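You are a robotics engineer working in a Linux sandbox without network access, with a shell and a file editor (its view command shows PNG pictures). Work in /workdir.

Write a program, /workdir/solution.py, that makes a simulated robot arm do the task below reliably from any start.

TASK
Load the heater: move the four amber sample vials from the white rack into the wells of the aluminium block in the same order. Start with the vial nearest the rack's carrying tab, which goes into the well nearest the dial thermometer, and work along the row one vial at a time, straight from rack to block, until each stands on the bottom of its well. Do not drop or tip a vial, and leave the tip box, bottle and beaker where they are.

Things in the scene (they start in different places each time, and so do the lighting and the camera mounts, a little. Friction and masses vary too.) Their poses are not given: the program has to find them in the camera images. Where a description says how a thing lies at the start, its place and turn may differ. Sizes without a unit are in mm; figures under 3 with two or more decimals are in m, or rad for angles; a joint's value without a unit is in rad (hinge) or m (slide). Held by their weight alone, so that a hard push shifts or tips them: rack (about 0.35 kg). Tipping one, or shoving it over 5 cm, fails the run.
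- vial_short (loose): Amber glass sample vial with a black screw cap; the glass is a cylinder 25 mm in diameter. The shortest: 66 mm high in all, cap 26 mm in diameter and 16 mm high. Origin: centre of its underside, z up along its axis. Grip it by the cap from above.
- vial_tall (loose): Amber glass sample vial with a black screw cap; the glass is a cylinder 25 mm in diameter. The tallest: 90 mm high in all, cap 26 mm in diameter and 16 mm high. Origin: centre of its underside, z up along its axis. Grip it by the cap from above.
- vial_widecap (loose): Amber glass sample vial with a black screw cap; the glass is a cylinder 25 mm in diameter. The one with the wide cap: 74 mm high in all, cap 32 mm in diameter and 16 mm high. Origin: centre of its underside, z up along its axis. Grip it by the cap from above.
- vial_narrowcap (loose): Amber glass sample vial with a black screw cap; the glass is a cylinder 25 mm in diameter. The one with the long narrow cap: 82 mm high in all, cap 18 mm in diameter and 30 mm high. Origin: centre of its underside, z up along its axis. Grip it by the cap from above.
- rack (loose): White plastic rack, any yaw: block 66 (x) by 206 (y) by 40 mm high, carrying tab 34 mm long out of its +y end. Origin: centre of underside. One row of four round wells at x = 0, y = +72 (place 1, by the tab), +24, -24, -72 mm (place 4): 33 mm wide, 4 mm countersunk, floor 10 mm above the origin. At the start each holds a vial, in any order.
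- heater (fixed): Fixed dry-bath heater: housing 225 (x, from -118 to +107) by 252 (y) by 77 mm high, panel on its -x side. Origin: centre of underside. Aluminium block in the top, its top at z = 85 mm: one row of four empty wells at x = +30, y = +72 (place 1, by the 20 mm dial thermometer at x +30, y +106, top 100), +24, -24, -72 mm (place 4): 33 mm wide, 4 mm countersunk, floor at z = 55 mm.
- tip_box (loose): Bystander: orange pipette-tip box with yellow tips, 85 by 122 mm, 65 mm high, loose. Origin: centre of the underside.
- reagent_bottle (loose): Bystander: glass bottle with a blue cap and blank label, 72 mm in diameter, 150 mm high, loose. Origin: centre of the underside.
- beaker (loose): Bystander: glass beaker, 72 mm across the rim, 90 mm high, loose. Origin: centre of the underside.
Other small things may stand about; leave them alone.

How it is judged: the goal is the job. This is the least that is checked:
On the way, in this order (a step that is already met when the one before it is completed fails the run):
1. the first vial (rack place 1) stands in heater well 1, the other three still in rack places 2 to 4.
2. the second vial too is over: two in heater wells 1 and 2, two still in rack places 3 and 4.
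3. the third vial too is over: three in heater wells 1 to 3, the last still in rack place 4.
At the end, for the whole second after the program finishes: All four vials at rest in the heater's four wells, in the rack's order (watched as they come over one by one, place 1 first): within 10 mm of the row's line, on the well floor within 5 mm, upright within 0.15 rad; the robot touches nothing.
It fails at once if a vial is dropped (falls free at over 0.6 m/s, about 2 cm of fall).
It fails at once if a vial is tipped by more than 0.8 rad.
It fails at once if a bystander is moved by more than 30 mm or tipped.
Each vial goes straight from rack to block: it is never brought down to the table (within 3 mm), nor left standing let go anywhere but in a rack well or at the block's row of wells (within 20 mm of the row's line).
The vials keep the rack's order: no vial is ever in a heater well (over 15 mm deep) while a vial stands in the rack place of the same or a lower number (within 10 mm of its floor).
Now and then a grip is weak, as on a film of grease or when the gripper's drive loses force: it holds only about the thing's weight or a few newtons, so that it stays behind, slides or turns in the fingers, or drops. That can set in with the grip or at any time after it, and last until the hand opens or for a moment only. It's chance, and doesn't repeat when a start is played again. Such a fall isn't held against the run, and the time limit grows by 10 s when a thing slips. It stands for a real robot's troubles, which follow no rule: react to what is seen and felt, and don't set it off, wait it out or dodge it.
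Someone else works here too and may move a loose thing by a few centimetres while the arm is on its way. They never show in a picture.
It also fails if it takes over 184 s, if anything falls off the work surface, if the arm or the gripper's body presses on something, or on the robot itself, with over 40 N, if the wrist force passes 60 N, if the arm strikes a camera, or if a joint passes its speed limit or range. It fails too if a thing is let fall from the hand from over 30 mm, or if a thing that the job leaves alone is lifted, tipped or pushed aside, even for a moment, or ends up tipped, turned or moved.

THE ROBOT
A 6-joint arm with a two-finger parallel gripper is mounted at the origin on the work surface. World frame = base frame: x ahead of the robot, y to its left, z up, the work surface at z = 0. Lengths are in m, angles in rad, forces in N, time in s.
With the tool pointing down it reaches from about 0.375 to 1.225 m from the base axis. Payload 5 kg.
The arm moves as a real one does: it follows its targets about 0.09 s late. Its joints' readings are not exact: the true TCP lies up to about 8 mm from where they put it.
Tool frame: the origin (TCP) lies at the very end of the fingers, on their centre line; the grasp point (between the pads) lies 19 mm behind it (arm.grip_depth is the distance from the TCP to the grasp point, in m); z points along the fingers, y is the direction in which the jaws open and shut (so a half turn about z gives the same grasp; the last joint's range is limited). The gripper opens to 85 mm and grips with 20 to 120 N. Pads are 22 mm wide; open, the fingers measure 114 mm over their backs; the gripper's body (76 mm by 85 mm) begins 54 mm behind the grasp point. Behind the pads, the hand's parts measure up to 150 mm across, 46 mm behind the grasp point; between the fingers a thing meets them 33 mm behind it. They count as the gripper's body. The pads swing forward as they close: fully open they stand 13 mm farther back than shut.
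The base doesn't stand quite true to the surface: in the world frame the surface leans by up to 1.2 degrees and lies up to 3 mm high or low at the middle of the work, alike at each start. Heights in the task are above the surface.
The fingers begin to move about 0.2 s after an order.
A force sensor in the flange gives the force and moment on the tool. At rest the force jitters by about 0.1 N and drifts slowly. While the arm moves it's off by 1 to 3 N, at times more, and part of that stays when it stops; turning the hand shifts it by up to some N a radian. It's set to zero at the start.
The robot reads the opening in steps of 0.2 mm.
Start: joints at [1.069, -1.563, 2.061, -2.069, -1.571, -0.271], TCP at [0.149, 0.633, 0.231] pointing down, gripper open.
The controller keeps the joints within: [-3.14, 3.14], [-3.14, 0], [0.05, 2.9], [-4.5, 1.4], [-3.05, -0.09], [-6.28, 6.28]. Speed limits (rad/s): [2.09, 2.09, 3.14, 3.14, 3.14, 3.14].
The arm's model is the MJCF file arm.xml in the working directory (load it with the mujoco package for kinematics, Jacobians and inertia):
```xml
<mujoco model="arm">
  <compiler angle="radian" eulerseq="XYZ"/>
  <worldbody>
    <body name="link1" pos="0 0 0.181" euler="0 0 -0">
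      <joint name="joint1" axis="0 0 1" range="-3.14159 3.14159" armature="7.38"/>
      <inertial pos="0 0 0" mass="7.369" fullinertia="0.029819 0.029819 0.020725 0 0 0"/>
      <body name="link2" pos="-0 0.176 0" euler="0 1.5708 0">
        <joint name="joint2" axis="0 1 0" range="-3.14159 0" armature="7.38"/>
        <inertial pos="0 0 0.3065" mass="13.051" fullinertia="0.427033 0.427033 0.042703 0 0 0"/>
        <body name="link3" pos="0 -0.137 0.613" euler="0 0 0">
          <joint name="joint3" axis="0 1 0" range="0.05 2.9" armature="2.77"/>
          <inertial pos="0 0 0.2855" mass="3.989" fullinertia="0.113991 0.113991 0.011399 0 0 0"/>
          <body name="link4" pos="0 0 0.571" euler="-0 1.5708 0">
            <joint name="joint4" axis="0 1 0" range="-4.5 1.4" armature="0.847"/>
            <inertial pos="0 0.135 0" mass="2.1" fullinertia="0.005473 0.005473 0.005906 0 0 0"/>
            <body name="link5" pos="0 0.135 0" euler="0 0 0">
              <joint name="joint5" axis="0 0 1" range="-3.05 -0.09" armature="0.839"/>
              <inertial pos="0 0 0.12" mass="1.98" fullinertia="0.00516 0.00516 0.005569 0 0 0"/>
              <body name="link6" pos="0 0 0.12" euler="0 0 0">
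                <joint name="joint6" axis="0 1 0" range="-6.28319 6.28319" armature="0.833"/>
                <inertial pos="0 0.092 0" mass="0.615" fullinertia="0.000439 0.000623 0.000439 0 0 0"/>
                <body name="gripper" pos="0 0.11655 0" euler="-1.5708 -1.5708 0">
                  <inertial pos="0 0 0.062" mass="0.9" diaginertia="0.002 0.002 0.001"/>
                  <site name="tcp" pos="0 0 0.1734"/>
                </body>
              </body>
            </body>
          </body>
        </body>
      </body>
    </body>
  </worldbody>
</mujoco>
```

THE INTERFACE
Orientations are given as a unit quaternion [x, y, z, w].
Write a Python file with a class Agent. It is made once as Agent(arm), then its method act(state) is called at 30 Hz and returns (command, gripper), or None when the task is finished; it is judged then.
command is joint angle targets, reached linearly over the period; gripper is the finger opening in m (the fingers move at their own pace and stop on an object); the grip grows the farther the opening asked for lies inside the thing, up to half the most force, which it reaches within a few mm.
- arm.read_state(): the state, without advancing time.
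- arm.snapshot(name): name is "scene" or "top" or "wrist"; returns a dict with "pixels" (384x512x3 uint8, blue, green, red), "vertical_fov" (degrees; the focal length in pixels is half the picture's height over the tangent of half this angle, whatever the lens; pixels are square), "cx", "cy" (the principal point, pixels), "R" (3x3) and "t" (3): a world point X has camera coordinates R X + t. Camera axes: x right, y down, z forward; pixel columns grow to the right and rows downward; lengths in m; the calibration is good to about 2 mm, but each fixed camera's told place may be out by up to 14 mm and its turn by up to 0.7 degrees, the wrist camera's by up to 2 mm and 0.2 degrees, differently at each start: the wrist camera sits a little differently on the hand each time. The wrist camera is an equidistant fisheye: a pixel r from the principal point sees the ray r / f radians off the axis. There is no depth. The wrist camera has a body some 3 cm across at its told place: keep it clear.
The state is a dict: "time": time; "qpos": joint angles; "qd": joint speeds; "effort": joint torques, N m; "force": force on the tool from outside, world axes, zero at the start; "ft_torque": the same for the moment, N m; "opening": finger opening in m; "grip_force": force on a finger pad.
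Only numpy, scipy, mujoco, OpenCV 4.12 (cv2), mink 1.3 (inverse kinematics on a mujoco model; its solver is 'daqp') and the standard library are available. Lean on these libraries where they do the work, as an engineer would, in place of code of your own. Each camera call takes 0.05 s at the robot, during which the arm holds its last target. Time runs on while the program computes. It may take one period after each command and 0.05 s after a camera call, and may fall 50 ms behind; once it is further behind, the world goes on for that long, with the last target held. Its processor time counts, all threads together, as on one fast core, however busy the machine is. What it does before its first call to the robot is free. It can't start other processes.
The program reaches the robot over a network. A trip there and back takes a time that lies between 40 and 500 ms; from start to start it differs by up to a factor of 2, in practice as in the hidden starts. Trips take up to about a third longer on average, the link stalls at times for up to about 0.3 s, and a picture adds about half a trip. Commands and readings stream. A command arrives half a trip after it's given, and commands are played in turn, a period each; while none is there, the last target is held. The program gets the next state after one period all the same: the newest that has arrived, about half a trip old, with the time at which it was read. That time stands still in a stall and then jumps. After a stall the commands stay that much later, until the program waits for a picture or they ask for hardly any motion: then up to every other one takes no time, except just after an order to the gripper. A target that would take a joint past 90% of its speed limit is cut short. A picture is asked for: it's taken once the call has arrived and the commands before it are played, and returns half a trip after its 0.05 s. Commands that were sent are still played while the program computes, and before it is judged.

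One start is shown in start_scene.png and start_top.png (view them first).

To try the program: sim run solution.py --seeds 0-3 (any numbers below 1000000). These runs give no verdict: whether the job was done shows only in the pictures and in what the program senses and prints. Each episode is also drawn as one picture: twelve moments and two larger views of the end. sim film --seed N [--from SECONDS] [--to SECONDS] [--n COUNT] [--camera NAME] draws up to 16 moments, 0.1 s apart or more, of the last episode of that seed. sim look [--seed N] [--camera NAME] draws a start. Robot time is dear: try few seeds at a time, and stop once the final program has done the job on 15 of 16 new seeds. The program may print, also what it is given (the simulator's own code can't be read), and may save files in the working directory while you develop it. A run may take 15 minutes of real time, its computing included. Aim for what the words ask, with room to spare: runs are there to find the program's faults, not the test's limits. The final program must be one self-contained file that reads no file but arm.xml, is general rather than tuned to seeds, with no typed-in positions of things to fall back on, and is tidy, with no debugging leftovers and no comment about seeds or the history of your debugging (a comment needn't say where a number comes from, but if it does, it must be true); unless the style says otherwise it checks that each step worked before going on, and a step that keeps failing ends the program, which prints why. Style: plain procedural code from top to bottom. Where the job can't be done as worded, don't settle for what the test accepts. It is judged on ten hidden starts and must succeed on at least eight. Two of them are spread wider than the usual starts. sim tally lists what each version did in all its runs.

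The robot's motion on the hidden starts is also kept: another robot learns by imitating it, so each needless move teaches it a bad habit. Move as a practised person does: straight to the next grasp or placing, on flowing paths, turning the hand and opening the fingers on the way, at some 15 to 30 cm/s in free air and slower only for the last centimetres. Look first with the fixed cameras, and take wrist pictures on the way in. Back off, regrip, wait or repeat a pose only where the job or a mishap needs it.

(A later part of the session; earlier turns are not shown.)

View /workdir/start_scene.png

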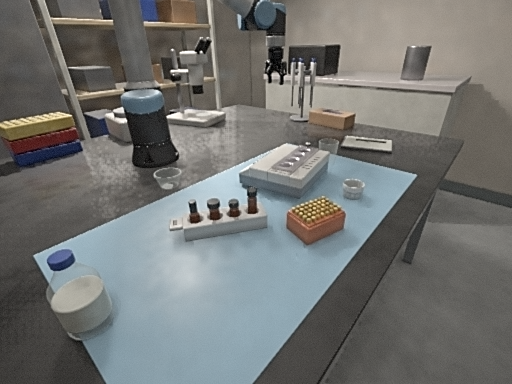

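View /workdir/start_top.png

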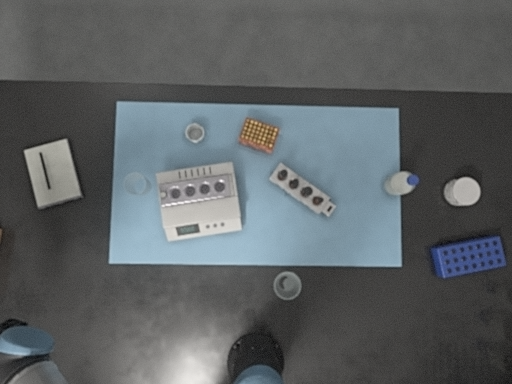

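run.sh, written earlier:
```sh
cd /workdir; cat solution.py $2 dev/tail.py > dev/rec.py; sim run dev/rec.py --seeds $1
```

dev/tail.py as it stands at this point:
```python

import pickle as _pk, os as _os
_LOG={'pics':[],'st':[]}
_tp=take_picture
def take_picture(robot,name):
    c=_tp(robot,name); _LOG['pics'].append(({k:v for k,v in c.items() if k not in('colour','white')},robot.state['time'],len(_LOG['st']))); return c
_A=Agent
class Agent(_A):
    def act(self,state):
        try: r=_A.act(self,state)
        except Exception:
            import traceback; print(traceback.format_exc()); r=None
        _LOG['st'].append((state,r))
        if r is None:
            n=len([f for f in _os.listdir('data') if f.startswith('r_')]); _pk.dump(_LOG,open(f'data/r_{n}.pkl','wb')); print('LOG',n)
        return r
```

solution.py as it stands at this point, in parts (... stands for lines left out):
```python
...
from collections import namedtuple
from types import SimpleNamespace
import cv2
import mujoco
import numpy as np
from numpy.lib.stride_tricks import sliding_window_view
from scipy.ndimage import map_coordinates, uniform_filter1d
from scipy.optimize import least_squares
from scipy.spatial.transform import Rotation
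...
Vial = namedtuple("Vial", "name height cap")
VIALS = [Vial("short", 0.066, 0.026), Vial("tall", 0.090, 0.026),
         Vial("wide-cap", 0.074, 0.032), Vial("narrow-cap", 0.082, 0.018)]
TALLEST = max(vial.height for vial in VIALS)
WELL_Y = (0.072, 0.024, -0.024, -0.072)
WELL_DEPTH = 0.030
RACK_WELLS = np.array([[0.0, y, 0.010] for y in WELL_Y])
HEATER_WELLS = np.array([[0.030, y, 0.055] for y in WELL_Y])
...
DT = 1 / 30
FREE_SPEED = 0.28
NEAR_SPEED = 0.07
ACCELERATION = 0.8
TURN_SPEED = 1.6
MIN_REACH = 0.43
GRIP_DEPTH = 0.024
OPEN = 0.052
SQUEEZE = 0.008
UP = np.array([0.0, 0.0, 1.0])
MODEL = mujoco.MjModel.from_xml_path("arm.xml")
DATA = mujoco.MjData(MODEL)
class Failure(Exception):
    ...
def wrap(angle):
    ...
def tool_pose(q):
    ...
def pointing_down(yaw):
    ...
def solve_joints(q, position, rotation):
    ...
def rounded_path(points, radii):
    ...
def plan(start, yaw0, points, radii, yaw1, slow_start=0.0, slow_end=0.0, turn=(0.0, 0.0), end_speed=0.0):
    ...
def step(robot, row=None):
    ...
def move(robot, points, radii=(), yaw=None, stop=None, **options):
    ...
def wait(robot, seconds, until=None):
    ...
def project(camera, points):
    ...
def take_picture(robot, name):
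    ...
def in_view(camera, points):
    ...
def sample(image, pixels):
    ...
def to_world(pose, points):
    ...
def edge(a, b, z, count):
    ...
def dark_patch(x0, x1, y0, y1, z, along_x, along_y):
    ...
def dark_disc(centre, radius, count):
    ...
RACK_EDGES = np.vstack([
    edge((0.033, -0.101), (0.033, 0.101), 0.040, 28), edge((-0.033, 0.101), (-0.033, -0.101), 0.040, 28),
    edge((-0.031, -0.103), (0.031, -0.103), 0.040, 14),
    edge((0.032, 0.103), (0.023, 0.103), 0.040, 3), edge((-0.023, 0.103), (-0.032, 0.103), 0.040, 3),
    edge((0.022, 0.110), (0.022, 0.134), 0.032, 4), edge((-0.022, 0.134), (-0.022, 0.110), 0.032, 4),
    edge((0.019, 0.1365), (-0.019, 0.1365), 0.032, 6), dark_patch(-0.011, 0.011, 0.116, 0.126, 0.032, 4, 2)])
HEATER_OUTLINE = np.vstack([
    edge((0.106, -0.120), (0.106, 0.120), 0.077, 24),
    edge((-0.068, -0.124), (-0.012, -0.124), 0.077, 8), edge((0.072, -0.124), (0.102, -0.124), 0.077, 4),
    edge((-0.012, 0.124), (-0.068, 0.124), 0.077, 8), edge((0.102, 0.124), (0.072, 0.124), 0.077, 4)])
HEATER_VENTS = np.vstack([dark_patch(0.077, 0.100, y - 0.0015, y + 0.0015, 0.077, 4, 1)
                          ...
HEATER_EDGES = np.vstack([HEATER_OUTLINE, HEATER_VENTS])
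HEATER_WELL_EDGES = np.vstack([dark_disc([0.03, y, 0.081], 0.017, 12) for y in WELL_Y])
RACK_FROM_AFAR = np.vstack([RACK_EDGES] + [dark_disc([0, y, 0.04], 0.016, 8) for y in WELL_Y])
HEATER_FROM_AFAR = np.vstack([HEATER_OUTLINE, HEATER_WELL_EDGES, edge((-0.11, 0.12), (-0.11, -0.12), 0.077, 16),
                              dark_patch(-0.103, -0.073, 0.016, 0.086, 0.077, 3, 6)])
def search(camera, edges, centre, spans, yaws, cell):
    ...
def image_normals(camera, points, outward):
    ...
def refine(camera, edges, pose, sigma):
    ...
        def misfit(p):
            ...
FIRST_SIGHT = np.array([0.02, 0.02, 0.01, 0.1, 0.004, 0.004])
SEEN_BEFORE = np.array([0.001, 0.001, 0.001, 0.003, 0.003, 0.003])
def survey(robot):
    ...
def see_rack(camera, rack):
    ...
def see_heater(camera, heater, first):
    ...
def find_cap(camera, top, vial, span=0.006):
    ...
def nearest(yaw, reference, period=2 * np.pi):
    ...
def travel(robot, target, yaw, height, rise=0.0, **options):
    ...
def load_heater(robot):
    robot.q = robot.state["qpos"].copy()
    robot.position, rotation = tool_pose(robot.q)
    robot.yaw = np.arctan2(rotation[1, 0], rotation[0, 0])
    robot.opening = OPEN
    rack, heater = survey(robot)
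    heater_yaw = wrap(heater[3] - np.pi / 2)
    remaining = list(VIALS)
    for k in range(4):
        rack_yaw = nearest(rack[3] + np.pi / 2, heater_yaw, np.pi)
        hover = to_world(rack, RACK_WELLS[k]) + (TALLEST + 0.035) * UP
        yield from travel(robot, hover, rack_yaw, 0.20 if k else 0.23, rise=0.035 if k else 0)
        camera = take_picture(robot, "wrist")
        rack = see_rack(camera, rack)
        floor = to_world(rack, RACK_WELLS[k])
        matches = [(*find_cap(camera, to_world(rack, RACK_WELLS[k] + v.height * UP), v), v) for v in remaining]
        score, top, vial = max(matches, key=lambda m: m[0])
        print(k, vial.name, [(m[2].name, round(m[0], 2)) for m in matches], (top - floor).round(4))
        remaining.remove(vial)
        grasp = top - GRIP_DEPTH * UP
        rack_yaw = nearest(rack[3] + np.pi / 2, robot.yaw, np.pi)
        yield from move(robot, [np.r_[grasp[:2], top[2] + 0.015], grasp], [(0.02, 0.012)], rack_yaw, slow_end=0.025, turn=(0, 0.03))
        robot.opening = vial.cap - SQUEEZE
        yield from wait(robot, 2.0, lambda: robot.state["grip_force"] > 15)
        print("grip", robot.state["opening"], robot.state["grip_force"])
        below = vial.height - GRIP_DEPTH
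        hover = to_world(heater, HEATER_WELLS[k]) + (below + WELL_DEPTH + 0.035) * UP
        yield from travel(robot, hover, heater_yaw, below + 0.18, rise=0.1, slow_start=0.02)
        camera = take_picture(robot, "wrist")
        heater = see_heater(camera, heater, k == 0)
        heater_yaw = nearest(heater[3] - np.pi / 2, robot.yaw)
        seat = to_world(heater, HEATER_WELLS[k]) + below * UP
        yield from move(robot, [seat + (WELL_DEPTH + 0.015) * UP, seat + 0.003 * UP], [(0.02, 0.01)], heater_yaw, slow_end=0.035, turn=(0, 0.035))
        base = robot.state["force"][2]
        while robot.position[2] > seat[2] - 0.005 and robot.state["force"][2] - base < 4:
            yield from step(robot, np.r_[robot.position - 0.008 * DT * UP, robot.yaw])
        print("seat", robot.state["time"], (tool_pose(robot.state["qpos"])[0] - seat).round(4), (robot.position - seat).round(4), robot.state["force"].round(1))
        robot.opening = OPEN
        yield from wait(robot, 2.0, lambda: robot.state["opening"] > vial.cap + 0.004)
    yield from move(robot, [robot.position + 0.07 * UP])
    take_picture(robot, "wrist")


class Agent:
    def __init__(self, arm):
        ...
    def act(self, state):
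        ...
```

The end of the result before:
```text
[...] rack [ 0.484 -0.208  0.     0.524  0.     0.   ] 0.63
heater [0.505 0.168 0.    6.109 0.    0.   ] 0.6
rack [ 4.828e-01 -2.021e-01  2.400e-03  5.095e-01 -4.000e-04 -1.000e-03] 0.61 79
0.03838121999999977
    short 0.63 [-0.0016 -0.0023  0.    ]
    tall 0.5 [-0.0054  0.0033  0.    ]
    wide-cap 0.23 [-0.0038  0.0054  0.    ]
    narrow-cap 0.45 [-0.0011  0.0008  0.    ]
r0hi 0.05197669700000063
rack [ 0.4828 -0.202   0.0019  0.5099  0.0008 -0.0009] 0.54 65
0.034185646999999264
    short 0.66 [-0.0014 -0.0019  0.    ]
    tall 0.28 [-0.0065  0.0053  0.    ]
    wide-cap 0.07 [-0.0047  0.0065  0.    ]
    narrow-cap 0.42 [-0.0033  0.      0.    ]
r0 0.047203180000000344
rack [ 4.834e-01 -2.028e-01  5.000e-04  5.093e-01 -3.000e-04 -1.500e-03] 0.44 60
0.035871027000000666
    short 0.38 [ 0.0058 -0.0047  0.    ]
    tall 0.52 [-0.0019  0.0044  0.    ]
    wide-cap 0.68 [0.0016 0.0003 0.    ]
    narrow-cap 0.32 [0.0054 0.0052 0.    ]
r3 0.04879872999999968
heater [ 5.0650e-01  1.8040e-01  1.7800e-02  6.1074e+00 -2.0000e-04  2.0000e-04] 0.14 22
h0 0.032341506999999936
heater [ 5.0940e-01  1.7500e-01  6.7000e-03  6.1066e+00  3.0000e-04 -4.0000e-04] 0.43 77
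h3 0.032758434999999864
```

```bash
cd /workdir; sed -i 's/^import pickle as _pk.*/&\nnp.set_printoptions(suppress=True)/' dev/tail.py; bash dev/run.sh 3-4
```

```text
seed 3: ran (43.66 s, 0.26 s of it while the program computed)
  peaks (forces smoothed over 0.04 s; joint_speed as a share of its limit): {'wrist_N': 56.25, 'joint_speed': 0.34}
  printed:
    rack [ 0.484 -0.208  0.     0.524  0.     0.   ] 0.63
    heater [0.505 0.168 0.    6.109 0.    0.   ] 0.6
    rack [ 0.4837 -0.2014  0.002   0.5096  0.0102  0.0015] 0.59 68
    0 short [('short', np.float32(0.68)), ('tall', np.float32(-0.56)), ('wide-cap', np.float32(-0.05)), ('narrow-cap', np.float32(0.41))] [-0.0013 -0.0032  0.066 ]
    grip 0.024232 51.46201014518738
    heater [ 0.5098  0.1755  0.0075  6.1051  0.0014 -0.001 ] 0.39 76
    seat 11.1667 [0.0002 0.     0.0001] [ 0.      0.     -0.0026] [-6.2 -3.2 13.1]
    rack [ 0.4843 -0.2024  0.0023  0.5093  0.0107  0.0008] 0.69 81
    1 narrow-cap [('tall', np.float32(-0.28)), ('wide-cap', np.float32(-0.12)), ('narrow-cap', np.float32(0.68))] [-0.0006  0.0002  0.082 ]
    grip 0.015844 61.031144857406616
    heater [0.5102 0.1754 0.0068 6.108  0.007  0.0001] 0 76
    seat 21.0917 [-0.     -0.      0.0004] [ 0.      0.     -0.0018] [-3.4 -3.3  5.4]
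    rack [ 0.4844 -0.2025  0.0018  0.5095  0.0099  0.0005] 0.49 65
    2 tall [('tall', np.float32(0.63)), ('wide-cap', np.float32(0.22))] [-0.0002  0.      0.09  ]
    grip 0.024232 51.549274921417236
    heater [0.5099 0.1745 0.0077 6.113  0.0078 0.0001] 0 51
    seat 30.8917 [ 0.0001 -0.     -0.0013] [ 0.      0.     -0.0037] [-3.1 -2.6  8. ]
    rack [ 0.4844 -0.2023  0.0014  0.5106  0.0104  0.0006] 0.37 50
    3 wide-cap [('wide-cap', np.float32(0.7))] [ 0.0016 -0.001   0.074 ]
    grip 0.030057 59.04626905918121
    heater [0.5101 0.1748 0.0078 6.1083 0.0075 0.0004] 0 18
    seat 40.7417 [-0.     -0.     -0.0019] [ 0.      0.     -0.0042] [-4.5 -2.6  6.6]
    LOG 0
seed 4: stopped at 12.07 s: the force at the wrist passed 60 N (12.07 s, 0.46 s of it while the program computed)
  peaks (forces smoothed over 0.04 s; joint_speed as a share of its limit): {'wrist_N': 60.03, 'joint_speed': 0.25}
  printed:
    rack [0.639 0.163 0.    3.63  0.    0.   ] 0.62
    heater [ 0.521 -0.192  0.     6.109  0.     0.   ] 0.63
    rack [ 0.6543  0.1594  0.0013  3.6498 -0.0002 -0.0001] 0.45 54
    0 narrow-cap [('short', np.float32(0.08)), ('tall', np.float32(-0.45)), ('wide-cap', np.float32(-0.25)), ('narrow-cap', np.float32(0.64))] [ 0.0011 -0.0014  0.082 ]
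    grip 0.016077 58.86963486671448
    heater [ 0.5394 -0.2007  0.0003  6.1164  0.0003  0.0021] 0.45 75
    seat 11.6 [-0.      0.     -0.0015] [ 0.      0.     -0.0047] [4.5 4.6 4.4]
seed 3 drawn, picture: /workdir/pics/film_6_3.png
seed 4 drawn, picture: /workdir/pics/film_6_4.png
2 run
```

View /workdir/pics/film_6_3.png

```bash
cd /workdir; cat > dev/show.py <<'E'
import sys,pickle; sys.path.insert(0,'.')
from solution import *
np.set_printoptions(suppress=True,linewidth=200)
L=pickle.load(open(f'data/r_{sys.argv[1]}.pkl','rb'))
if len(sys.argv)>2:
    for st,r in L['st']:
        if r and float(sys.argv[2])<=st['time']<=float(sys.argv[3]):
            print(round(st['time'],3),(tool_pose(st['qpos'])[0]*1000).round(1),(tool_pose(r[0])[0]*1000).round(1),st['force'].round(1),st['ft_torque'].round(2),round(st['opening']*1000,1),round(r[1]*1000,1),round(st['grip_force'],1))
else:
    ims=[p[0]['pixels'] for p in L['pics']]; print([p[1] for p in L['pics']])
    while len(ims)%4: ims.append(0*ims[0])
    cv2.imwrite('pics/w.png',np.vstack([np.hstack(ims[i:i+4]) for i in range(0,len(ims),4)]))
E
python dev/show.py 0; python dev/show.py 0 4.5 7.2; echo;  python dev/show.py 0 9.6 12.2
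```

View /workdir/pics/w.png

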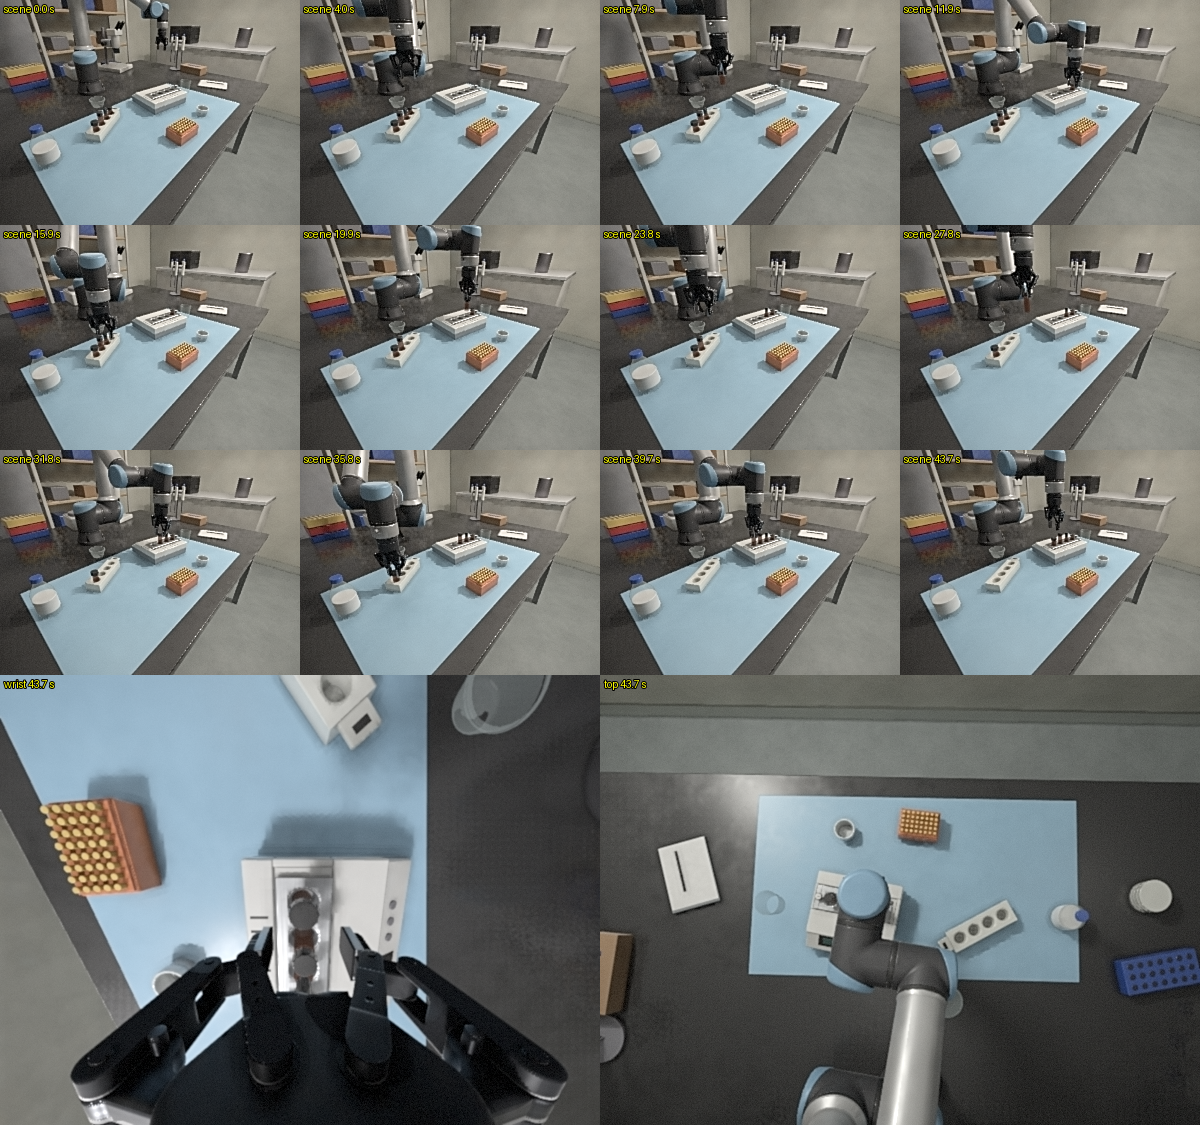

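```text
[0.0, 4.3333, 9.1417, 14.325, 19.1583, 24.0917, 28.7333, 33.8583, 38.5, 41.95]
4.7 [ 447.9 -145.6  135. ] [ 448.  -145.6  134.5] [-1.2 -2.   0.3] [-0.06  0.   -0.02] 52.0 52.0 0.0
4.733 [ 448.  -145.6  135. ] [ 448.  -145.5  133.7] [-1.4 -2.2 -0.1] [-0.07  0.02 -0.01] 52.0 52.0 0.0
4.767 [ 448.  -145.6  135. ] [ 448.  -145.4  132.3] [-1.2 -2.2 -0.1] [-0.07  0.01 -0.02] 52.0 52.0 0.0
4.808 [ 448.  -145.6  135. ] [ 447.9 -145.2  130.1] [-1.  -2.2 -0. ] [-0.07  0.02 -0.01] 52.0 52.0 0.0
4.842 [ 448.  -145.6  135. ] [ 447.9 -144.9  127. ] [-1.3 -2.  -0.2] [-0.07  0.02 -0.01] 52.0 52.0 0.0
4.875 [ 448.  -145.6  135. ] [ 447.8 -144.5  123. ] [-1.2 -1.9 -0.2] [-0.05  0.01 -0.01] 52.0 52.0 0.0
4.908 [ 448.  -145.7  135. ] [ 447.7 -144.1  118.2] [-1.5 -1.9 -0.1] [-0.05 -0.   -0.02] 52.0 52.0 0.0
4.942 [ 448.  -145.6  134.9] [ 447.6 -143.6  112.6] [-1.3 -2.1 -0.2] [-0.06  0.01 -0.03] 52.0 52.0 0.0
4.958 [ 448.  -145.6  134.9] [ 447.5 -143.1  106.5] [-1.4 -2.2 -0.1] [-0.06  0.01 -0.01] 52.0 52.0 0.0
4.983 [ 448.  -145.6  134.7] [ 447.5 -142.7  100.4] [-1.7 -1.9 -0.3] [-0.06  0.02 -0.02] 52.0 52.0 0.0
5.017 [ 448.1 -145.6  134.2] [ 447.4 -142.3   94.6] [-1.  -2.3  0. ] [-0.06  0.01 -0.02] 52.0 52.0 0.0
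5.075 [ 448.1 -145.5  132.1] [ 447.4 -142.1   89.5] [ 0.5 -3.4  0.8] [-0.07 -0.   -0.  ] 52.0 52.0 0.0
5.108 [ 448.1 -145.3  130.1] [ 447.3 -141.9   85.2] [-0.5 -3.8  0.8] [-0.09 -0.   -0.01] 52.0 52.0 0.0
5.142 [ 448.1 -145.1  127.2] [ 447.3 -141.9   81.7] [-0.7 -2.6  1.2] [-0.06 -0.   -0.02] 52.0 52.0 0.0
5.175 [ 448.1 -144.8  123.4] [ 447.3 -141.8   78.7] [-0.8 -3.5  0.4] [-0.06 -0.   -0.02] 52.0 52.0 0.0
5.217 [ 448.  -144.3  117.6] [ 447.3 -141.8   76.1] [-1.1 -3.9  0.5] [-0.06 -0.01 -0.02] 52.0 52.0 0.0
5.242 [ 448.  -143.9  113.7] [ 447.3 -141.8   73.7] [-0.4 -3.9  1.7] [-0.07 -0.01 -0.01] 52.0 52.0 0.0
5.275 [ 447.9 -143.5  108. ] [ 447.3 -141.8   71.4] [-0.6 -2.7 -0.8] [-0.06  0.03 -0.02] 52.0 52.0 0.0
5.317 [ 447.6 -142.9  101. ] [ 447.3 -141.8   69.1] [-0.1 -3.6  0.1] [-0.04  0.02 -0.02] 52.0 52.0 0.0
5.35 [ 447.5 -142.5   95.9] [ 447.3 -141.8   66.7] [-0.  -2.3 -0.5] [-0.04  0.02  0.  ] 52.0 52.0 0.0
5.367 [ 447.4 -142.4   93.4] [ 447.3 -141.8   64.4] [ 0.2 -2.4  0. ] [-0.05  0.02 -0.02] 52.0 52.0 0.0
5.4 [ 447.3 -142.1   88.9] [ 447.3 -141.8   62.1] [-0.8 -2.  -0.2] [-0.05  0.01 -0.02] 52.0 52.0 0.0
5.433 [ 447.2 -141.9   84.9] [ 447.3 -141.8   59.9] [-0.7 -2.1 -0.2] [-0.06  0.01 -0.  ] 52.0 52.0 0.0
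5.467 [ 447.2 -141.8   81.4] [ 447.3 -141.8   58. ] [-1.2 -2.  -1.2] [-0.06  0.   -0.01] 52.0 52.0 0.0
5.5 [ 447.2 -141.8   78.4] [ 447.3 -141.8   56.5] [-1.3 -2.9 -1.4] [-0.05  0.02 -0.02] 52.0 52.0 0.0
5.533 [ 447.2 -141.8   75.7] [ 447.3 -141.8   55.5] [-0.8 -2.  -0.9] [-0.07  0.01 -0.01] 52.0 52.0 0.0
5.567 [ 447.2 -141.8   73.2] [ 447.3 -141.8   55. ] [-0.2 -2.3  0.1] [-0.06  0.   -0.01] 52.0 52.0 0.0
5.6 [ 447.3 -141.8   70.8] [ 447.3 -141.8   54.8] [-0.7 -2.6 -0.4] [-0.05  0.01 -0.01] 52.0 52.0 0.0
5.633 [ 447.3 -141.8   68.5] [ 447.3 -141.8   54.7] [-0.7 -2.8 -0.2] [-0.08  0.01 -0.01] 52.0 52.0 0.0
5.675 [ 447.3 -141.8   65.6] [ 447.3 -141.8   54.7] [-0.6 -2.7  0.6] [-0.07 -0.   -0.01] 52.0 18.0 0.0
5.708 [ 447.3 -141.8   63.3] [ 447.3 -141.8   54.7] [-1.1 -1.5  1.1] [-0.07 -0.   -0.01] 52.0 18.0 0.0
5.733 [ 447.3 -141.8   61.7] [ 447.3 -141.8   54.7] [-1.1 -2.5  0.8] [-0.08 -0.01 -0.01] 52.0 18.0 0.0
5.767 [ 447.3 -141.8   59.6] [ 447.3 -141.8   54.7] [-1.  -2.5  0.1] [-0.06  0.   -0.01] 52.0 18.0 0.0
5.792 [ 447.2 -141.8   58.3] [ 447.3 -141.8   54.7] [-0.8 -2.6 -1. ] [-0.08 -0.   -0.01] 52.0 18.0 0.0
5.825 [ 447.2 -141.8   56.9] [ 447.3 -141.8   54.7] [-0.3 -2.4 -0.9] [-0.08 -0.01 -0.02] 52.0 18.0 0.0
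5.875 [ 447.2 -141.8   55.6] [ 447.3 -141.8   54.7] [-1.2 -1.9 -1.2] [-0.06  0.01  0.  ] 52.0 18.0 0.0
5.908 [ 447.2 -141.8   55.1] [ 447.3 -141.8   54.7] [-1.5 -2.4 -1.2] [-0.05  0.01 -0.01] 52.0 18.0 0.0
5.942 [ 447.2 -141.8   54.8] [ 447.3 -141.8   54.7] [-0.9 -2.2 -1.1] [-0.07  0.01 -0.02] 52.0 18.0 0.0
5.967 [ 447.2 -141.8   54.7] [ 447.3 -141.8   54.7] [-0.9 -2.1 -0.8] [-0.08  0.01 -0.02] 52.0 18.0 0.0
6.008 [ 447.2 -141.8   54.7] [ 447.3 -141.8   54.7] [-1.2 -2.3 -0.8] [-0.05  0.01 -0.  ] 52.0 18.0 0.0
6.033 [ 447.3 -141.8   54.7] [ 447.3 -141.8   54.7] [-1.  -2.3 -0.4] [-0.06  0.01  0.  ] 52.0 18.0 0.0
6.067 [ 447.3 -141.8   54.7] [ 447.3 -141.8   54.7] [-1.3 -2.3 -0.8] [-0.07  0.01 -0.01] 49.6 18.0 0.0
6.1 [ 447.3 -141.8   54.7] [ 447.3 -141.8   54.7] [-1.  -2.5 -0.8] [-0.05  0.01 -0.02] 45.0 18.0 0.0
6.133 [ 447.3 -141.8   54.7] [ 447.3 -141.8   54.7] [-0.9 -2.2 -0.6] [-0.06 -0.01 -0.02] 40.1 18.0 0.0
6.167 [ 447.3 -141.8   54.7] [ 447.3 -141.8   54.7] [-1.  -2.1 -0.7] [-0.07 -0.01 -0.01] 35.0 18.0 0.0
6.208 [ 447.3 -141.8   54.7] [ 447.3 -141.8   54.7] [-1.  -2.6 -0.5] [-0.04  0.   -0.01] 28.7 18.0 0.0
6.242 [ 447.3 -141.9   54.7] [ 447.3 -141.8   54.8] [-2.9 -0.9 17.2] [0.28 0.39 0.  ] 24.2 18.0 51.5
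6.275 [ 447.6 -142.1   54.9] [ 447.3 -141.8   55.2] [-2.1 -1.9  4.6] [ 0.12  0.44 -0.03] 24.0 18.0 58.5
6.292 [ 447.5 -142.1   54.9] [ 447.3 -141.8   56. ] [-2.1 -1.3  5.6] [ 0.2   0.4  -0.01] 24.0 18.0 58.5
6.325 [ 447.5 -142.    54.9] [ 447.3 -141.8   57.2] [-2.  -1.4  5.8] [ 0.19  0.38 -0.01] 24.0 18.0 58.5
6.367 [ 447.5 -142.    54.9] [ 447.3 -141.8   59. ] [-2.  -1.7  5.5] [ 0.18  0.37 -0.01] 24.0 18.0 58.5
6.408 [ 447.5 -142.    54.9] [ 447.3 -141.8   61. ] [-1.6 -1.3  5.5] [ 0.18  0.37 -0.01] 24.0 18.0 58.5
6.442 [ 447.5 -142.    54.9] [ 447.3 -141.8   63.3] [-1.8 -1.4  5.5] [ 0.18  0.37 -0.01] 24.0 18.0 58.5
6.475 [ 447.5 -142.    54.9] [ 447.3 -141.8   65.6] [-2.  -1.9  4.9] [ 0.16  0.33 -0.01] 24.0 18.0 58.5
6.508 [ 447.5 -142.    55. ] [ 447.3 -141.8   68. ] [-1.1 -1.8  2.8] [ 0.12  0.15 -0.  ] 24.0 18.0 58.6
6.542 [ 447.4 -141.9   55.1] [ 447.3 -141.8   70.3] [-1.  -2.2 -1.2] [-0.06  0.01 -0.  ] 24.0 18.0 58.8
6.575 [ 447.3 -141.8   55.4] [ 447.3 -141.8   72.9] [-0.9 -2.  -1.1] [-0.05  0.01 -0.01] 24.0 18.0 58.8
6.608 [ 447.2 -141.8   56.1] [ 447.3 -141.8   75.8] [-0.5 -1.9 -1. ] [-0.05  0.01 -0.02] 24.0 18.0 58.8
6.642 [ 447.2 -141.8   57.2] [ 447.3 -141.8   79.2] [-0.9 -1.5 -1.2] [-0.06  0.   -0.01] 24.0 18.0 58.8
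6.65 [ 447.2 -141.7   57.6] [ 447.3 -141.8   83.4] [-0.7 -1.4 -1.6] [-0.04  0.01 -0.01] 24.0 18.0 58.8
6.683 [ 447.2 -141.7   59.2] [ 447.3 -141.8   88.4] [-1.6 -1.6 -1.4] [-0.06  0.01 -0.03] 24.0 18.0 58.8
6.733 [ 447.2 -141.8   62.2] [ 447.3 -141.8   94.3] [-0.6 -1.9 -1.4] [-0.06  0.01 -0.03] 24.0 18.0 58.8
6.767 [ 447.2 -141.8   64.4] [ 447.3 -141.8  101.1] [-0.3 -1.5 -1.2] [-0.06  0.01 -0.01] 24.0 18.0 58.8
6.817 [ 447.2 -141.8   67.9] [ 447.3 -141.8  108.7] [-1.3 -2.9 -1.6] [-0.07  0.03 -0.01] 24.0 18.0 58.8
6.842 [ 447.2 -141.8   69.7] [ 447.3 -141.8  117.1] [-1.6 -2.2 -2.9] [-0.06  0.03 -0.03] 24.0 18.0 58.8
6.883 [ 447.2 -141.8   73. ] [ 447.3 -141.8  125.9] [-1.1 -2.5 -2.8] [-0.04  0.   -0.03] 24.0 18.0 58.8
6.908 [ 447.2 -141.8   75.3] [ 447.3 -141.8  135. ] [-0.5 -2.6 -2.2] [-0.05  0.02 -0.03] 24.0 18.0 58.8
6.942 [ 447.2 -141.8   78.7] [ 447.3 -141.8  143.9] [-1.3 -2.3 -2.6] [-0.07  0.01 -0.02] 24.0 18.0 58.8
6.975 [ 447.1 -141.7   82.8] [ 447.4 -141.6  152.5] [-0.7 -2.  -2.5] [-0.06  0.03 -0.01] 24.0 18.0 58.8
7.008 [ 447.1 -141.7   87.6] [ 447.5 -141.2  160.5] [ 0.1 -2.8 -3. ] [-0.06  0.04 -0.02] 24.0 18.0 58.8
7.042 [ 447.1 -141.7   93.3] [ 447.7 -140.4  168. ] [-0.7 -4.1 -3.1] [-0.06  0.01 -0.02] 24.0 18.0 58.8
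7.075 [ 447.1 -141.7   99.8] [ 448.  -139.1  175. ] [-0.8 -3.3 -2. ] [-0.06  0.03 -0.01] 24.0 18.0 58.8
7.108 [ 447.2 -141.8  107.1] [ 448.5 -137.2  181.5] [ 0.3 -1.9 -2.9] [-0.07  0.02 -0.01] 24.0 18.0 58.8
7.142 [ 447.2 -141.8  115.1] [ 449.2 -134.8  187.5] [ 0.5 -2.1 -4.3] [-0.06  0.02 -0.02] 24.0 18.0 58.8
7.175 [ 447.3 -141.8  123.6] [ 450.  -131.8  193.1] [-2.  -3.1 -2.7] [-0.06  0.   -0.01] 24.0 18.0 58.8

9.617 [547.  233.7 162. ] [547.9 234.9 159.7] [-2.  -2.5 -0.6] [-0.04 -0.   -0.02] 24.0 18.0 58.8
9.658 [547.  233.7 162. ] [548.5 235.9 157.8] [-1.9 -2.3 -0.7] [-0.04  0.01 -0.01] 24.0 18.0 58.8
9.692 [547.  233.7 162. ] [549.3 237.  155.2] [-2.  -2.2 -0.8] [-0.04  0.02  0.  ] 24.0 18.0 58.8
9.725 [547.  233.7 161.9] [550.1 238.2 152.1] [-2.1 -2.4 -0.6] [-0.04  0.01 -0.01] 24.0 18.0 58.8
9.75 [547.  233.7 161.9] [550.8 239.3 148.8] [-1.7 -2.4 -0.3] [-0.05  0.02 -0.  ] 24.0 18.0 58.8
9.783 [547.1 233.8 161.8] [551.4 240.1 145.6] [-2.1 -2.3 -0.6] [-0.05  0.02 -0.02] 24.0 18.0 58.8
9.808 [547.2 233.9 161.7] [551.7 240.6 142.6] [-2.1 -2.5 -0.6] [-0.06  0.02 -0.  ] 24.0 18.0 58.8
9.842 [547.4 234.1 161.3] [551.9 240.9 140. ] [-2.1 -2.7 -0.3] [-0.07  0.03  0.  ] 24.0 18.0 58.8
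9.883 [547.7 234.6 160.4] [552.  241.  137.6] [-1.9 -3.   0.5] [-0.08  0.06  0.  ] 24.0 18.0 58.8
9.917 [548.2 235.3 159.1] [552.  241.  135.3] [-2.1 -2.6  0.5] [-0.09  0.03 -0.  ] 24.0 18.0 58.8
9.933 [548.5 235.7 158.3] [552.  241.  132.9] [-2.9 -3.4  1.3] [-0.08  0.03 -0.01] 24.0 18.0 58.8
9.967 [549.2 236.7 156.1] [552.  241.  130.6] [-2.  -3.5 -0.6] [-0.05  0.03 -0.01] 24.0 18.0 58.8
10.008 [550.1 237.9 152.7] [552.  241.  128.3] [-1.9 -2.4 -0.6] [-0.02 -0.01 -0.  ] 24.0 18.0 58.8
10.05 [550.8 239.1 148.9] [552.  241.  125.9] [-1.7 -1.3 -1.5] [ 0.   -0.02 -0.  ] 24.0 18.0 58.8
10.075 [551.2 239.7 146.6] [552.  241.  123.6] [-1.  -0.8 -1.4] [ 0.01 -0.02 -0.  ] 24.0 18.0 58.8
10.117 [551.6 240.4 143. ] [552.  241.  121.3] [-2.3 -1.6 -1.1] [-0.01 -0.01 -0.01] 24.0 18.0 58.8
10.142 [551.7 240.6 140.9] [552.  241.  118.9] [-2.7 -1.7 -0.8] [-0.01 -0.01 -0.  ] 24.0 18.0 58.8
10.175 [551.8 240.8 138.4] [552.  241.  116.6] [-2.3 -2.3 -0.6] [-0.03  0.   -0.01] 24.0 18.0 58.8
10.208 [551.9 240.9 136. ] [552.  241.  114.3] [-1.8 -2.3 -0.8] [-0.03 -0.01  0.01] 24.0 18.0 58.8
10.25 [551.9 241.  133. ] [552.  241.  112.2] [-1.7 -3.1 -1. ] [-0.05 -0.02 -0.01] 24.0 18.0 58.8
10.292 [551.9 241.  130. ] [552.  241.  110.4] [-1.7 -3.5  0. ] [-0.03 -0.01 -0.01] 24.0 18.0 58.8
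10.308 [551.9 241.  128.9] [552.  241.  109.1] [-3.  -3.  -0.6] [-0.05  0.01 -0.02] 24.0 18.0 58.8
10.342 [552.  241.  126.5] [552.  241.  108.2] [-2.5 -2.7 -1. ] [-0.04  0.02 -0.  ] 24.0 18.0 58.8
10.375 [551.9 241.  124.3] [552.  241.  107.8] [-2.3 -1.6 -1.8] [-0.03  0.02 -0.01] 24.0 18.0 58.8
10.417 [551.9 241.  121.8] [552.  241.  107.7] [-3.1 -2.5 -1.4] [-0.04  0.02 -0.02] 24.0 18.0 58.8
10.45 [551.9 241.  119.8] [552.  241.  107.7] [-3.1 -2.2 -0.7] [-0.04  0.01 -0.02] 24.0 18.0 58.8
10.475 [552.  241.  118.2] [552.  241.  107.4] [-2.6 -2.5 -1. ] [-0.06 -0.01 -0.  ] 24.0 18.0 58.8
10.492 [552.  241.  117.1] [552.  241.  107.1] [-3.4 -2.4  0.3] [-0.05  0.01 -0.01] 24.0 18.0 58.8
10.542 [552.  241.  113.9] [552.  241.  106.9] [-1.6 -1.7 -0. ] [-0.06  0.02 -0.01] 24.0 18.0 58.8
10.583 [551.9 241.  111.6] [552.  241.  106.6] [-1.4 -1.8 -1.5] [-0.04  0.02 -0.02] 24.0 18.0 58.8
10.625 [551.8 241.  109.7] [552.  241.  106.3] [-1.9 -2.7 -2.4] [-0.05  0.02 -0.  ] 24.0 18.0 58.8
10.658 [551.8 241.  108.7] [552.  241.  106.1] [-1.9 -2.3 -1.6] [-0.03 -0.   -0.01] 24.0 18.0 58.8
10.683 [551.8 241.  108.2] [552.  241.  105.8] [-2.  -2.4 -1.8] [-0.03  0.   -0.01] 24.0 18.0 58.8
10.7 [551.8 241.  108. ] [552.  241.  105.5] [-1.5 -2.5 -1.3] [-0.05  0.01  0.01] 24.0 18.0 58.8
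10.758 [551.9 241.  107.6] [552.  241.  105.3] [-1.7 -2.3 -1.4] [-0.04  0.01 -0.01] 24.0 18.0 58.8
10.783 [551.9 241.  107.4] [552. 241. 105.] [-1.9 -2.3 -1. ] [-0.04  0.02 -0.01] 24.0 18.0 58.8
10.817 [551.9 241.  107.2] [552.  241.  104.7] [-1.6 -2.3 -0.5] [-0.03  0.   -0.  ] 24.0 18.0 58.8
10.858 [551.9 241.  106.9] [552.  241.  104.5] [-1.5 -2.1 -0.8] [-0.03  0.03 -0.01] 24.0 18.0 58.8
10.892 [551.9 241.  106.6] [552.  241.  104.2] [-1.8 -2.4 -0.9] [-0.05  0.01 -0.02] 24.0 18.0 58.8
10.925 [551.9 241.  106.4] [552.  241.  103.9] [-2.1 -2.2 -0.4] [-0.04  0.02 -0.01] 24.0 18.0 58.8
10.958 [552.  241.  106.1] [552.  241.  103.7] [-2.1 -2.1 -0.4] [-0.04 -0.   -0.01] 24.0 18.0 58.8
10.992 [551.9 241.  105.8] [552.  241.  103.4] [-1.7 -2.2 -0.7] [-0.05  0.01 -0.02] 24.0 18.0 58.8
11.017 [552.  241.  105.6] [552.  241.  103.1] [-1.7 -2.3 -0.6] [-0.04  0.02  0.  ] 24.0 18.0 58.8
11.033 [552.  241.  105.5] [552.  241.  102.9] [-1.9 -2.3 -0.7] [-0.05 -0.    0.01] 24.0 18.0 58.8
11.083 [552.  241.  105.1] [552.  241.  102.6] [-1.5 -1.9 -1.1] [-0.04 -0.    0.01] 24.0 18.0 58.8
11.083 [552.  241.  105.1] [552.  241.  102.3] [-1.5 -1.9 -1.1] [-0.04 -0.    0.01] 24.0 18.0 58.8
11.083 [552.  241.  105.1] [552.  241.  102.1] [-1.5 -1.9 -1.1] [-0.04 -0.    0.01] 24.0 18.0 58.8
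11.167 [552.2 241.  104.7] [552.  241.  102.1] [-6.2 -3.2 13.1] [-0.27  1.53  0.02] 24.0 52.0 60.1
11.225 [552.4 241.1 104.6] [552.  241.  102.1] [-10.   -3.4  22.1] [-0.33  2.68  0.02] 24.0 52.0 61.0
11.225 [552.4 241.1 104.6] [552.  241.  102.1] [-10.   -3.4  22.1] [-0.33  2.68  0.02] 24.0 52.0 61.0
11.258 [552.6 241.1 104.5] [552.  241.  102.1] [-11.6  -3.6  25.8] [-0.3   3.23  0.01] 24.0 52.0 61.5
11.308 [552.7 241.2 104.5] [552.  241.  102.1] [-13.2  -3.6  28.8] [-0.32  3.76  0.04] 24.0 52.0 61.9
11.342 [552.8 241.2 104.5] [552.  241.  102.1] [-14.7  -3.8  32.9] [-0.34  4.23  0.04] 24.0 52.0 62.3
11.375 [552.9 241.2 104.4] [552.  241.  102.1] [-16.4  -3.5  37.5] [-0.33  4.79  0.02] 24.0 52.0 62.8
11.417 [553.  241.3 104.3] [552.  241.  102.1] [-18.8  -4.   43.4] [-0.33  5.58  0.03] 24.0 52.0 63.5
11.45 [553.2 241.3 104.3] [552.  241.  102.1] [-21.1  -3.4  48.2] [-0.33  6.2   0.03] 24.0 52.0 64.0
11.475 [553.2 241.4 104.2] [552.  241.  102.1] [-22.2  -3.5  50.1] [-0.31  6.56  0.03] 24.0 52.0 64.3
11.5 [553.3 241.4 104.2] [552.  241.  102.1] [-22.8  -3.5  51.1] [-0.32  6.76  0.04] 24.0 52.0 64.4
11.542 [553.4 241.4 104.2] [552.  241.  102.1] [-23.2  -3.9  51.7] [-0.31  6.92  0.03] 24.0 52.0 64.5
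11.558 [553.4 241.4 104.2] [552.  241.  102.1] [-23.1  -3.8  51.3] [-0.31  6.91  0.04] 24.0 52.0 64.5
11.592 [553.4 241.4 104.2] [552.  241.  102.1] [-23.3  -3.9  51.4] [-0.33  6.91  0.03] 24.0 52.0 64.5
11.642 [553.3 241.4 104.2] [552.  241.  102.1] [-2.9 -3.1 10.8] [-0.26  0.5   0.  ] 25.4 52.0 13.8
11.675 [552.8 241.2 103.4] [552.  241.  102.1] [-2.6 -2.8 -1. ] [-0.04  0.08 -0.  ] 29.8 52.0 0.0
11.708 [552.3 241.1 102.7] [552.  241.  102.2] [-2.6 -1.8 -0.8] [-0.06  0.06 -0.  ] 34.7 52.0 0.0
11.733 [552.1 241.1 102.4] [552.  241.  102.6] [-2.1 -2.2 -1.3] [-0.03  0.05 -0.  ] 38.4 52.0 0.0
11.792 [552.  241.  102.2] [552.  241.  103.4] [-2.1 -2.5 -0.6] [-0.04  0.01 -0.02] 47.1 52.0 0.0
11.808 [552.  241.  102.1] [552.  241.  104.8] [-2.3 -2.2 -1.1] [-0.05  0.02 -0.  ] 49.6 52.0 0.0
11.833 [552.  241.  102.1] [552. 241. 107.] [-2.2 -2.6 -0.8] [-0.04  0.01 -0.01] 51.5 52.0 0.0
11.875 [552.  241.  102.1] [552.  241.  110.1] [-2.1 -2.5 -0.6] [-0.04  0.01  0.  ] 52.0 52.0 0.0
11.917 [552.  241.  102.1] [552.  241.  114.1] [-1.8 -2.3 -0.8] [-0.05  0.02  0.01] 52.0 52.0 0.0
11.95 [552.  241.  102.1] [552.  241.  118.9] [-1.9 -2.5 -1. ] [-0.04  0.01 -0.  ] 52.0 52.0 0.0
11.983 [552.  241.  102.1] [552.  241.  124.7] [-1.7 -2.2 -0.9] [-0.05  0.01  0.01] 52.0 52.0 0.0
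12.017 [552.  241.  102.1] [552.  240.9 131.2] [-2.1 -2.4 -0.8] [-0.04  0.   -0.02] 52.0 52.0 0.0
12.05 [552.  241.  102.2] [551.9 240.7 138. ] [-2.1 -2.5 -1.2] [-0.04  0.01 -0.  ] 52.0 52.0 0.0
12.083 [551.9 241.  102.4] [551.8 240.1 145. ] [-2.1 -2.3 -1.2] [-0.04  0.02 -0.  ] 52.0 52.0 0.0
12.108 [551.9 241.  102.9] [551.6 239.1 151.9] [-1.8 -2.2 -1. ] [-0.04  0.   -0.  ] 52.0 52.0 0.0
12.15 [551.8 241.  104.1] [551.3 237.5 158.4] [-1.9 -2.3 -1.6] [-0.02 -0.   -0.01] 52.0 52.0 0.0
12.183 [551.8 241.  105.8] [550.9 235.3 164.5] [-2.3 -2.7 -1.5] [-0.04  0.01  0.01] 52.0 52.0 0.0
```

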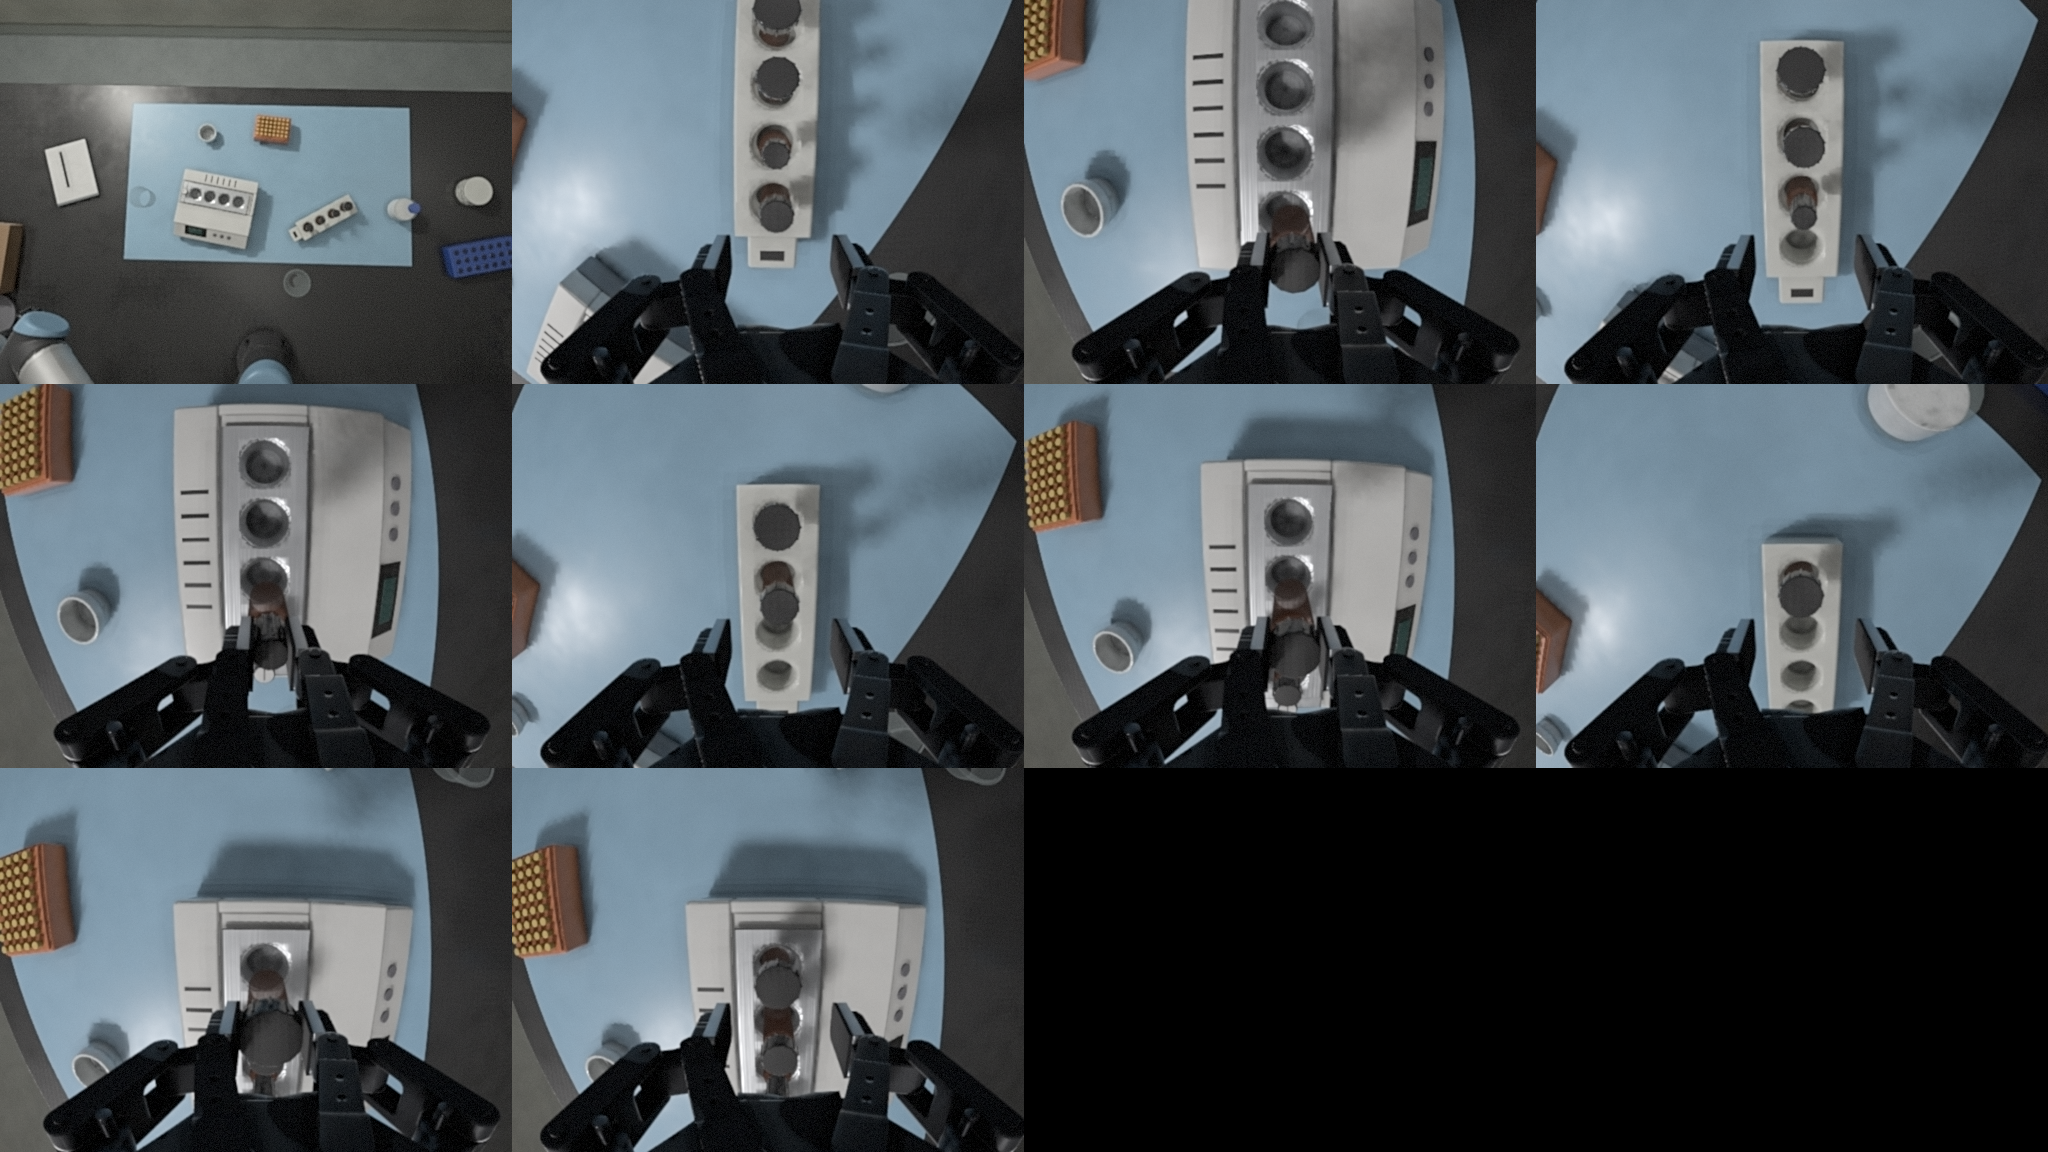

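```bash
cd /workdir; cat > dev/tail.py <<'E'

import pickle as _pk, os as _os
np.set_printoptions(suppress=True)
_n=0
while True:
    try: _F=open(f'data/r_{_n}.pkl','xb',buffering=0); break
    except FileExistsError: _n+=1
print('LOG',_n)
_tp=take_picture
def take_picture(robot,name):
    c=_tp(robot,name); _F.write(_pk.dumps(('pics',({k:v for k,v in c.items() if k not in('colour','white')},robot.state['time'])))); return c
_A=Agent
class Agent(_A):
    def act(self,state):
        try: r=_A.act(self,state)
        except Exception:
            import traceback; print(traceback.format_exc()); r=None
        _F.write(_pk.dumps(('st',(state,r))))
        return r
E
cat > dev/lib.py <<'E'
import sys,pickle; sys.path.insert(0,'.')
from solution import *
np.set_printoptions(suppress=True,linewidth=200)
def load(n):
    f=open(f'data/r_{n}.pkl','rb'); L={'pics':[],'st':[]}
    while True:
        try: o=pickle.load(f)
        except Exception: break
        if isinstance(o,dict): L=o; break
        L[o[0]].append(o[1])
    for p in L['pics']:
        c=p[0]; c["colour"] = cv2.GaussianBlur(c["pixels"].astype(np.float32), (0, 0), 0.7); c["white"] = 2 * c["colour"][..., 2] - c["colour"][..., 0]
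    return L
E
sed -i '1,4d' dev/show.py; sed -i '1i from lib import *\nL=load(sys.argv[1])' dev/show.py
sed -e 's/vial.cap - SQUEEZE/vial.cap - (0.0008,0.0014,0.002,0.003)[k]/' -e 's/yield from wait(robot, 2.0, lambda: robot.state\["grip_force"\] > 15)/yield from wait(robot, 1.2)/' -e 's/0.008 \* DT/0.003 * DT/; s/- base < 4/- base < 18/; s/seat\[2\] - 0.005/seat[2] - 0.006/' solution.py > dev/exp.py; cat dev/tail.py >> dev/exp.py; sim run dev/exp.py --seeds 5
```

```text
seed 5: ran (57.82 s, 0.88 s of it while the program computed)
  peaks (forces smoothed over 0.04 s; joint_speed as a share of its limit): {'wrist_N': 40.68, 'joint_speed': 0.31}
  printed:
    LOG 1
    rack [ 0.5   -0.189  0.     4.922  0.     0.   ] 0.61
    heater [0.548 0.205 0.    6.074 0.    0.   ] 0.65
    rack [ 0.5082 -0.1975 -0.0011  4.931   0.0008 -0.0094] 0.57 68
    0 wide-cap [('short', np.float32(0.41)), ('tall', np.float32(0.5)), ('wide-cap', np.float32(0.65)), ('narrow-cap', np.float32(0.34))] [-0.0003 -0.0026  0.074 ]
    grip 0.031455 12.36805871129036
    heater [0.5517 0.2032 0.0057 6.0464 0.0011 0.0006] 0.43 77
    seat 14.8583 [ 0.0005  0.0002 -0.0005] [ 0.      0.     -0.0027] [-4.5 -5.7 18.5]
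    rack [ 0.5068 -0.1984  0.0001  4.9299  0.0021 -0.0247] 0.69 81
    1 narrow-cap [('short', np.float32(0.13)), ('tall', np.float32(-0.3)), ('narrow-cap', np.float32(0.58))] [ 0.0015 -0.0025  0.082 ]
    grip 0.017009 23.008130192756653
    heater [0.5523 0.203  0.0056 6.0452 0.0018 0.0004] 0 78
    seat 27.1917 [0.0006 0.0001 0.0001] [-0.     -0.     -0.0021] [-3.5 -5.2 18.4]
    rack [ 0.507  -0.1988 -0.      4.9292  0.0016 -0.0217] 0.47 61
    2 tall [('short', np.float32(0.1)), ('tall', np.float32(0.52))] [ 0.0003 -0.0003  0.09  ]
    grip 0.024698 34.303239583969116
    heater [ 0.552   0.202   0.0077  6.0439  0.0008 -0.0001] 0 53
    seat 40.6583 [ 0.0005  0.     -0.0037] [-0.      0.     -0.0061] [-2.  -4.9 14.1]
    rack [ 0.507  -0.1993  0.0004  4.9288  0.0013 -0.0209] 0.37 49
    3 short [('short', np.float32(0.64))] [0.0009 0.0003 0.066 ]
    grip 0.024232 55.19564442336559
    heater [0.5529 0.2    0.008  6.0286 0.0009 0.0006] 0 11
    seat 54.0 [-0.      0.     -0.0043] [-0.    -0.    -0.006] [ 1.6 -5.6  0.6]
seed 5 drawn, picture: /workdir/pics/film_7_5.png
1 run
```

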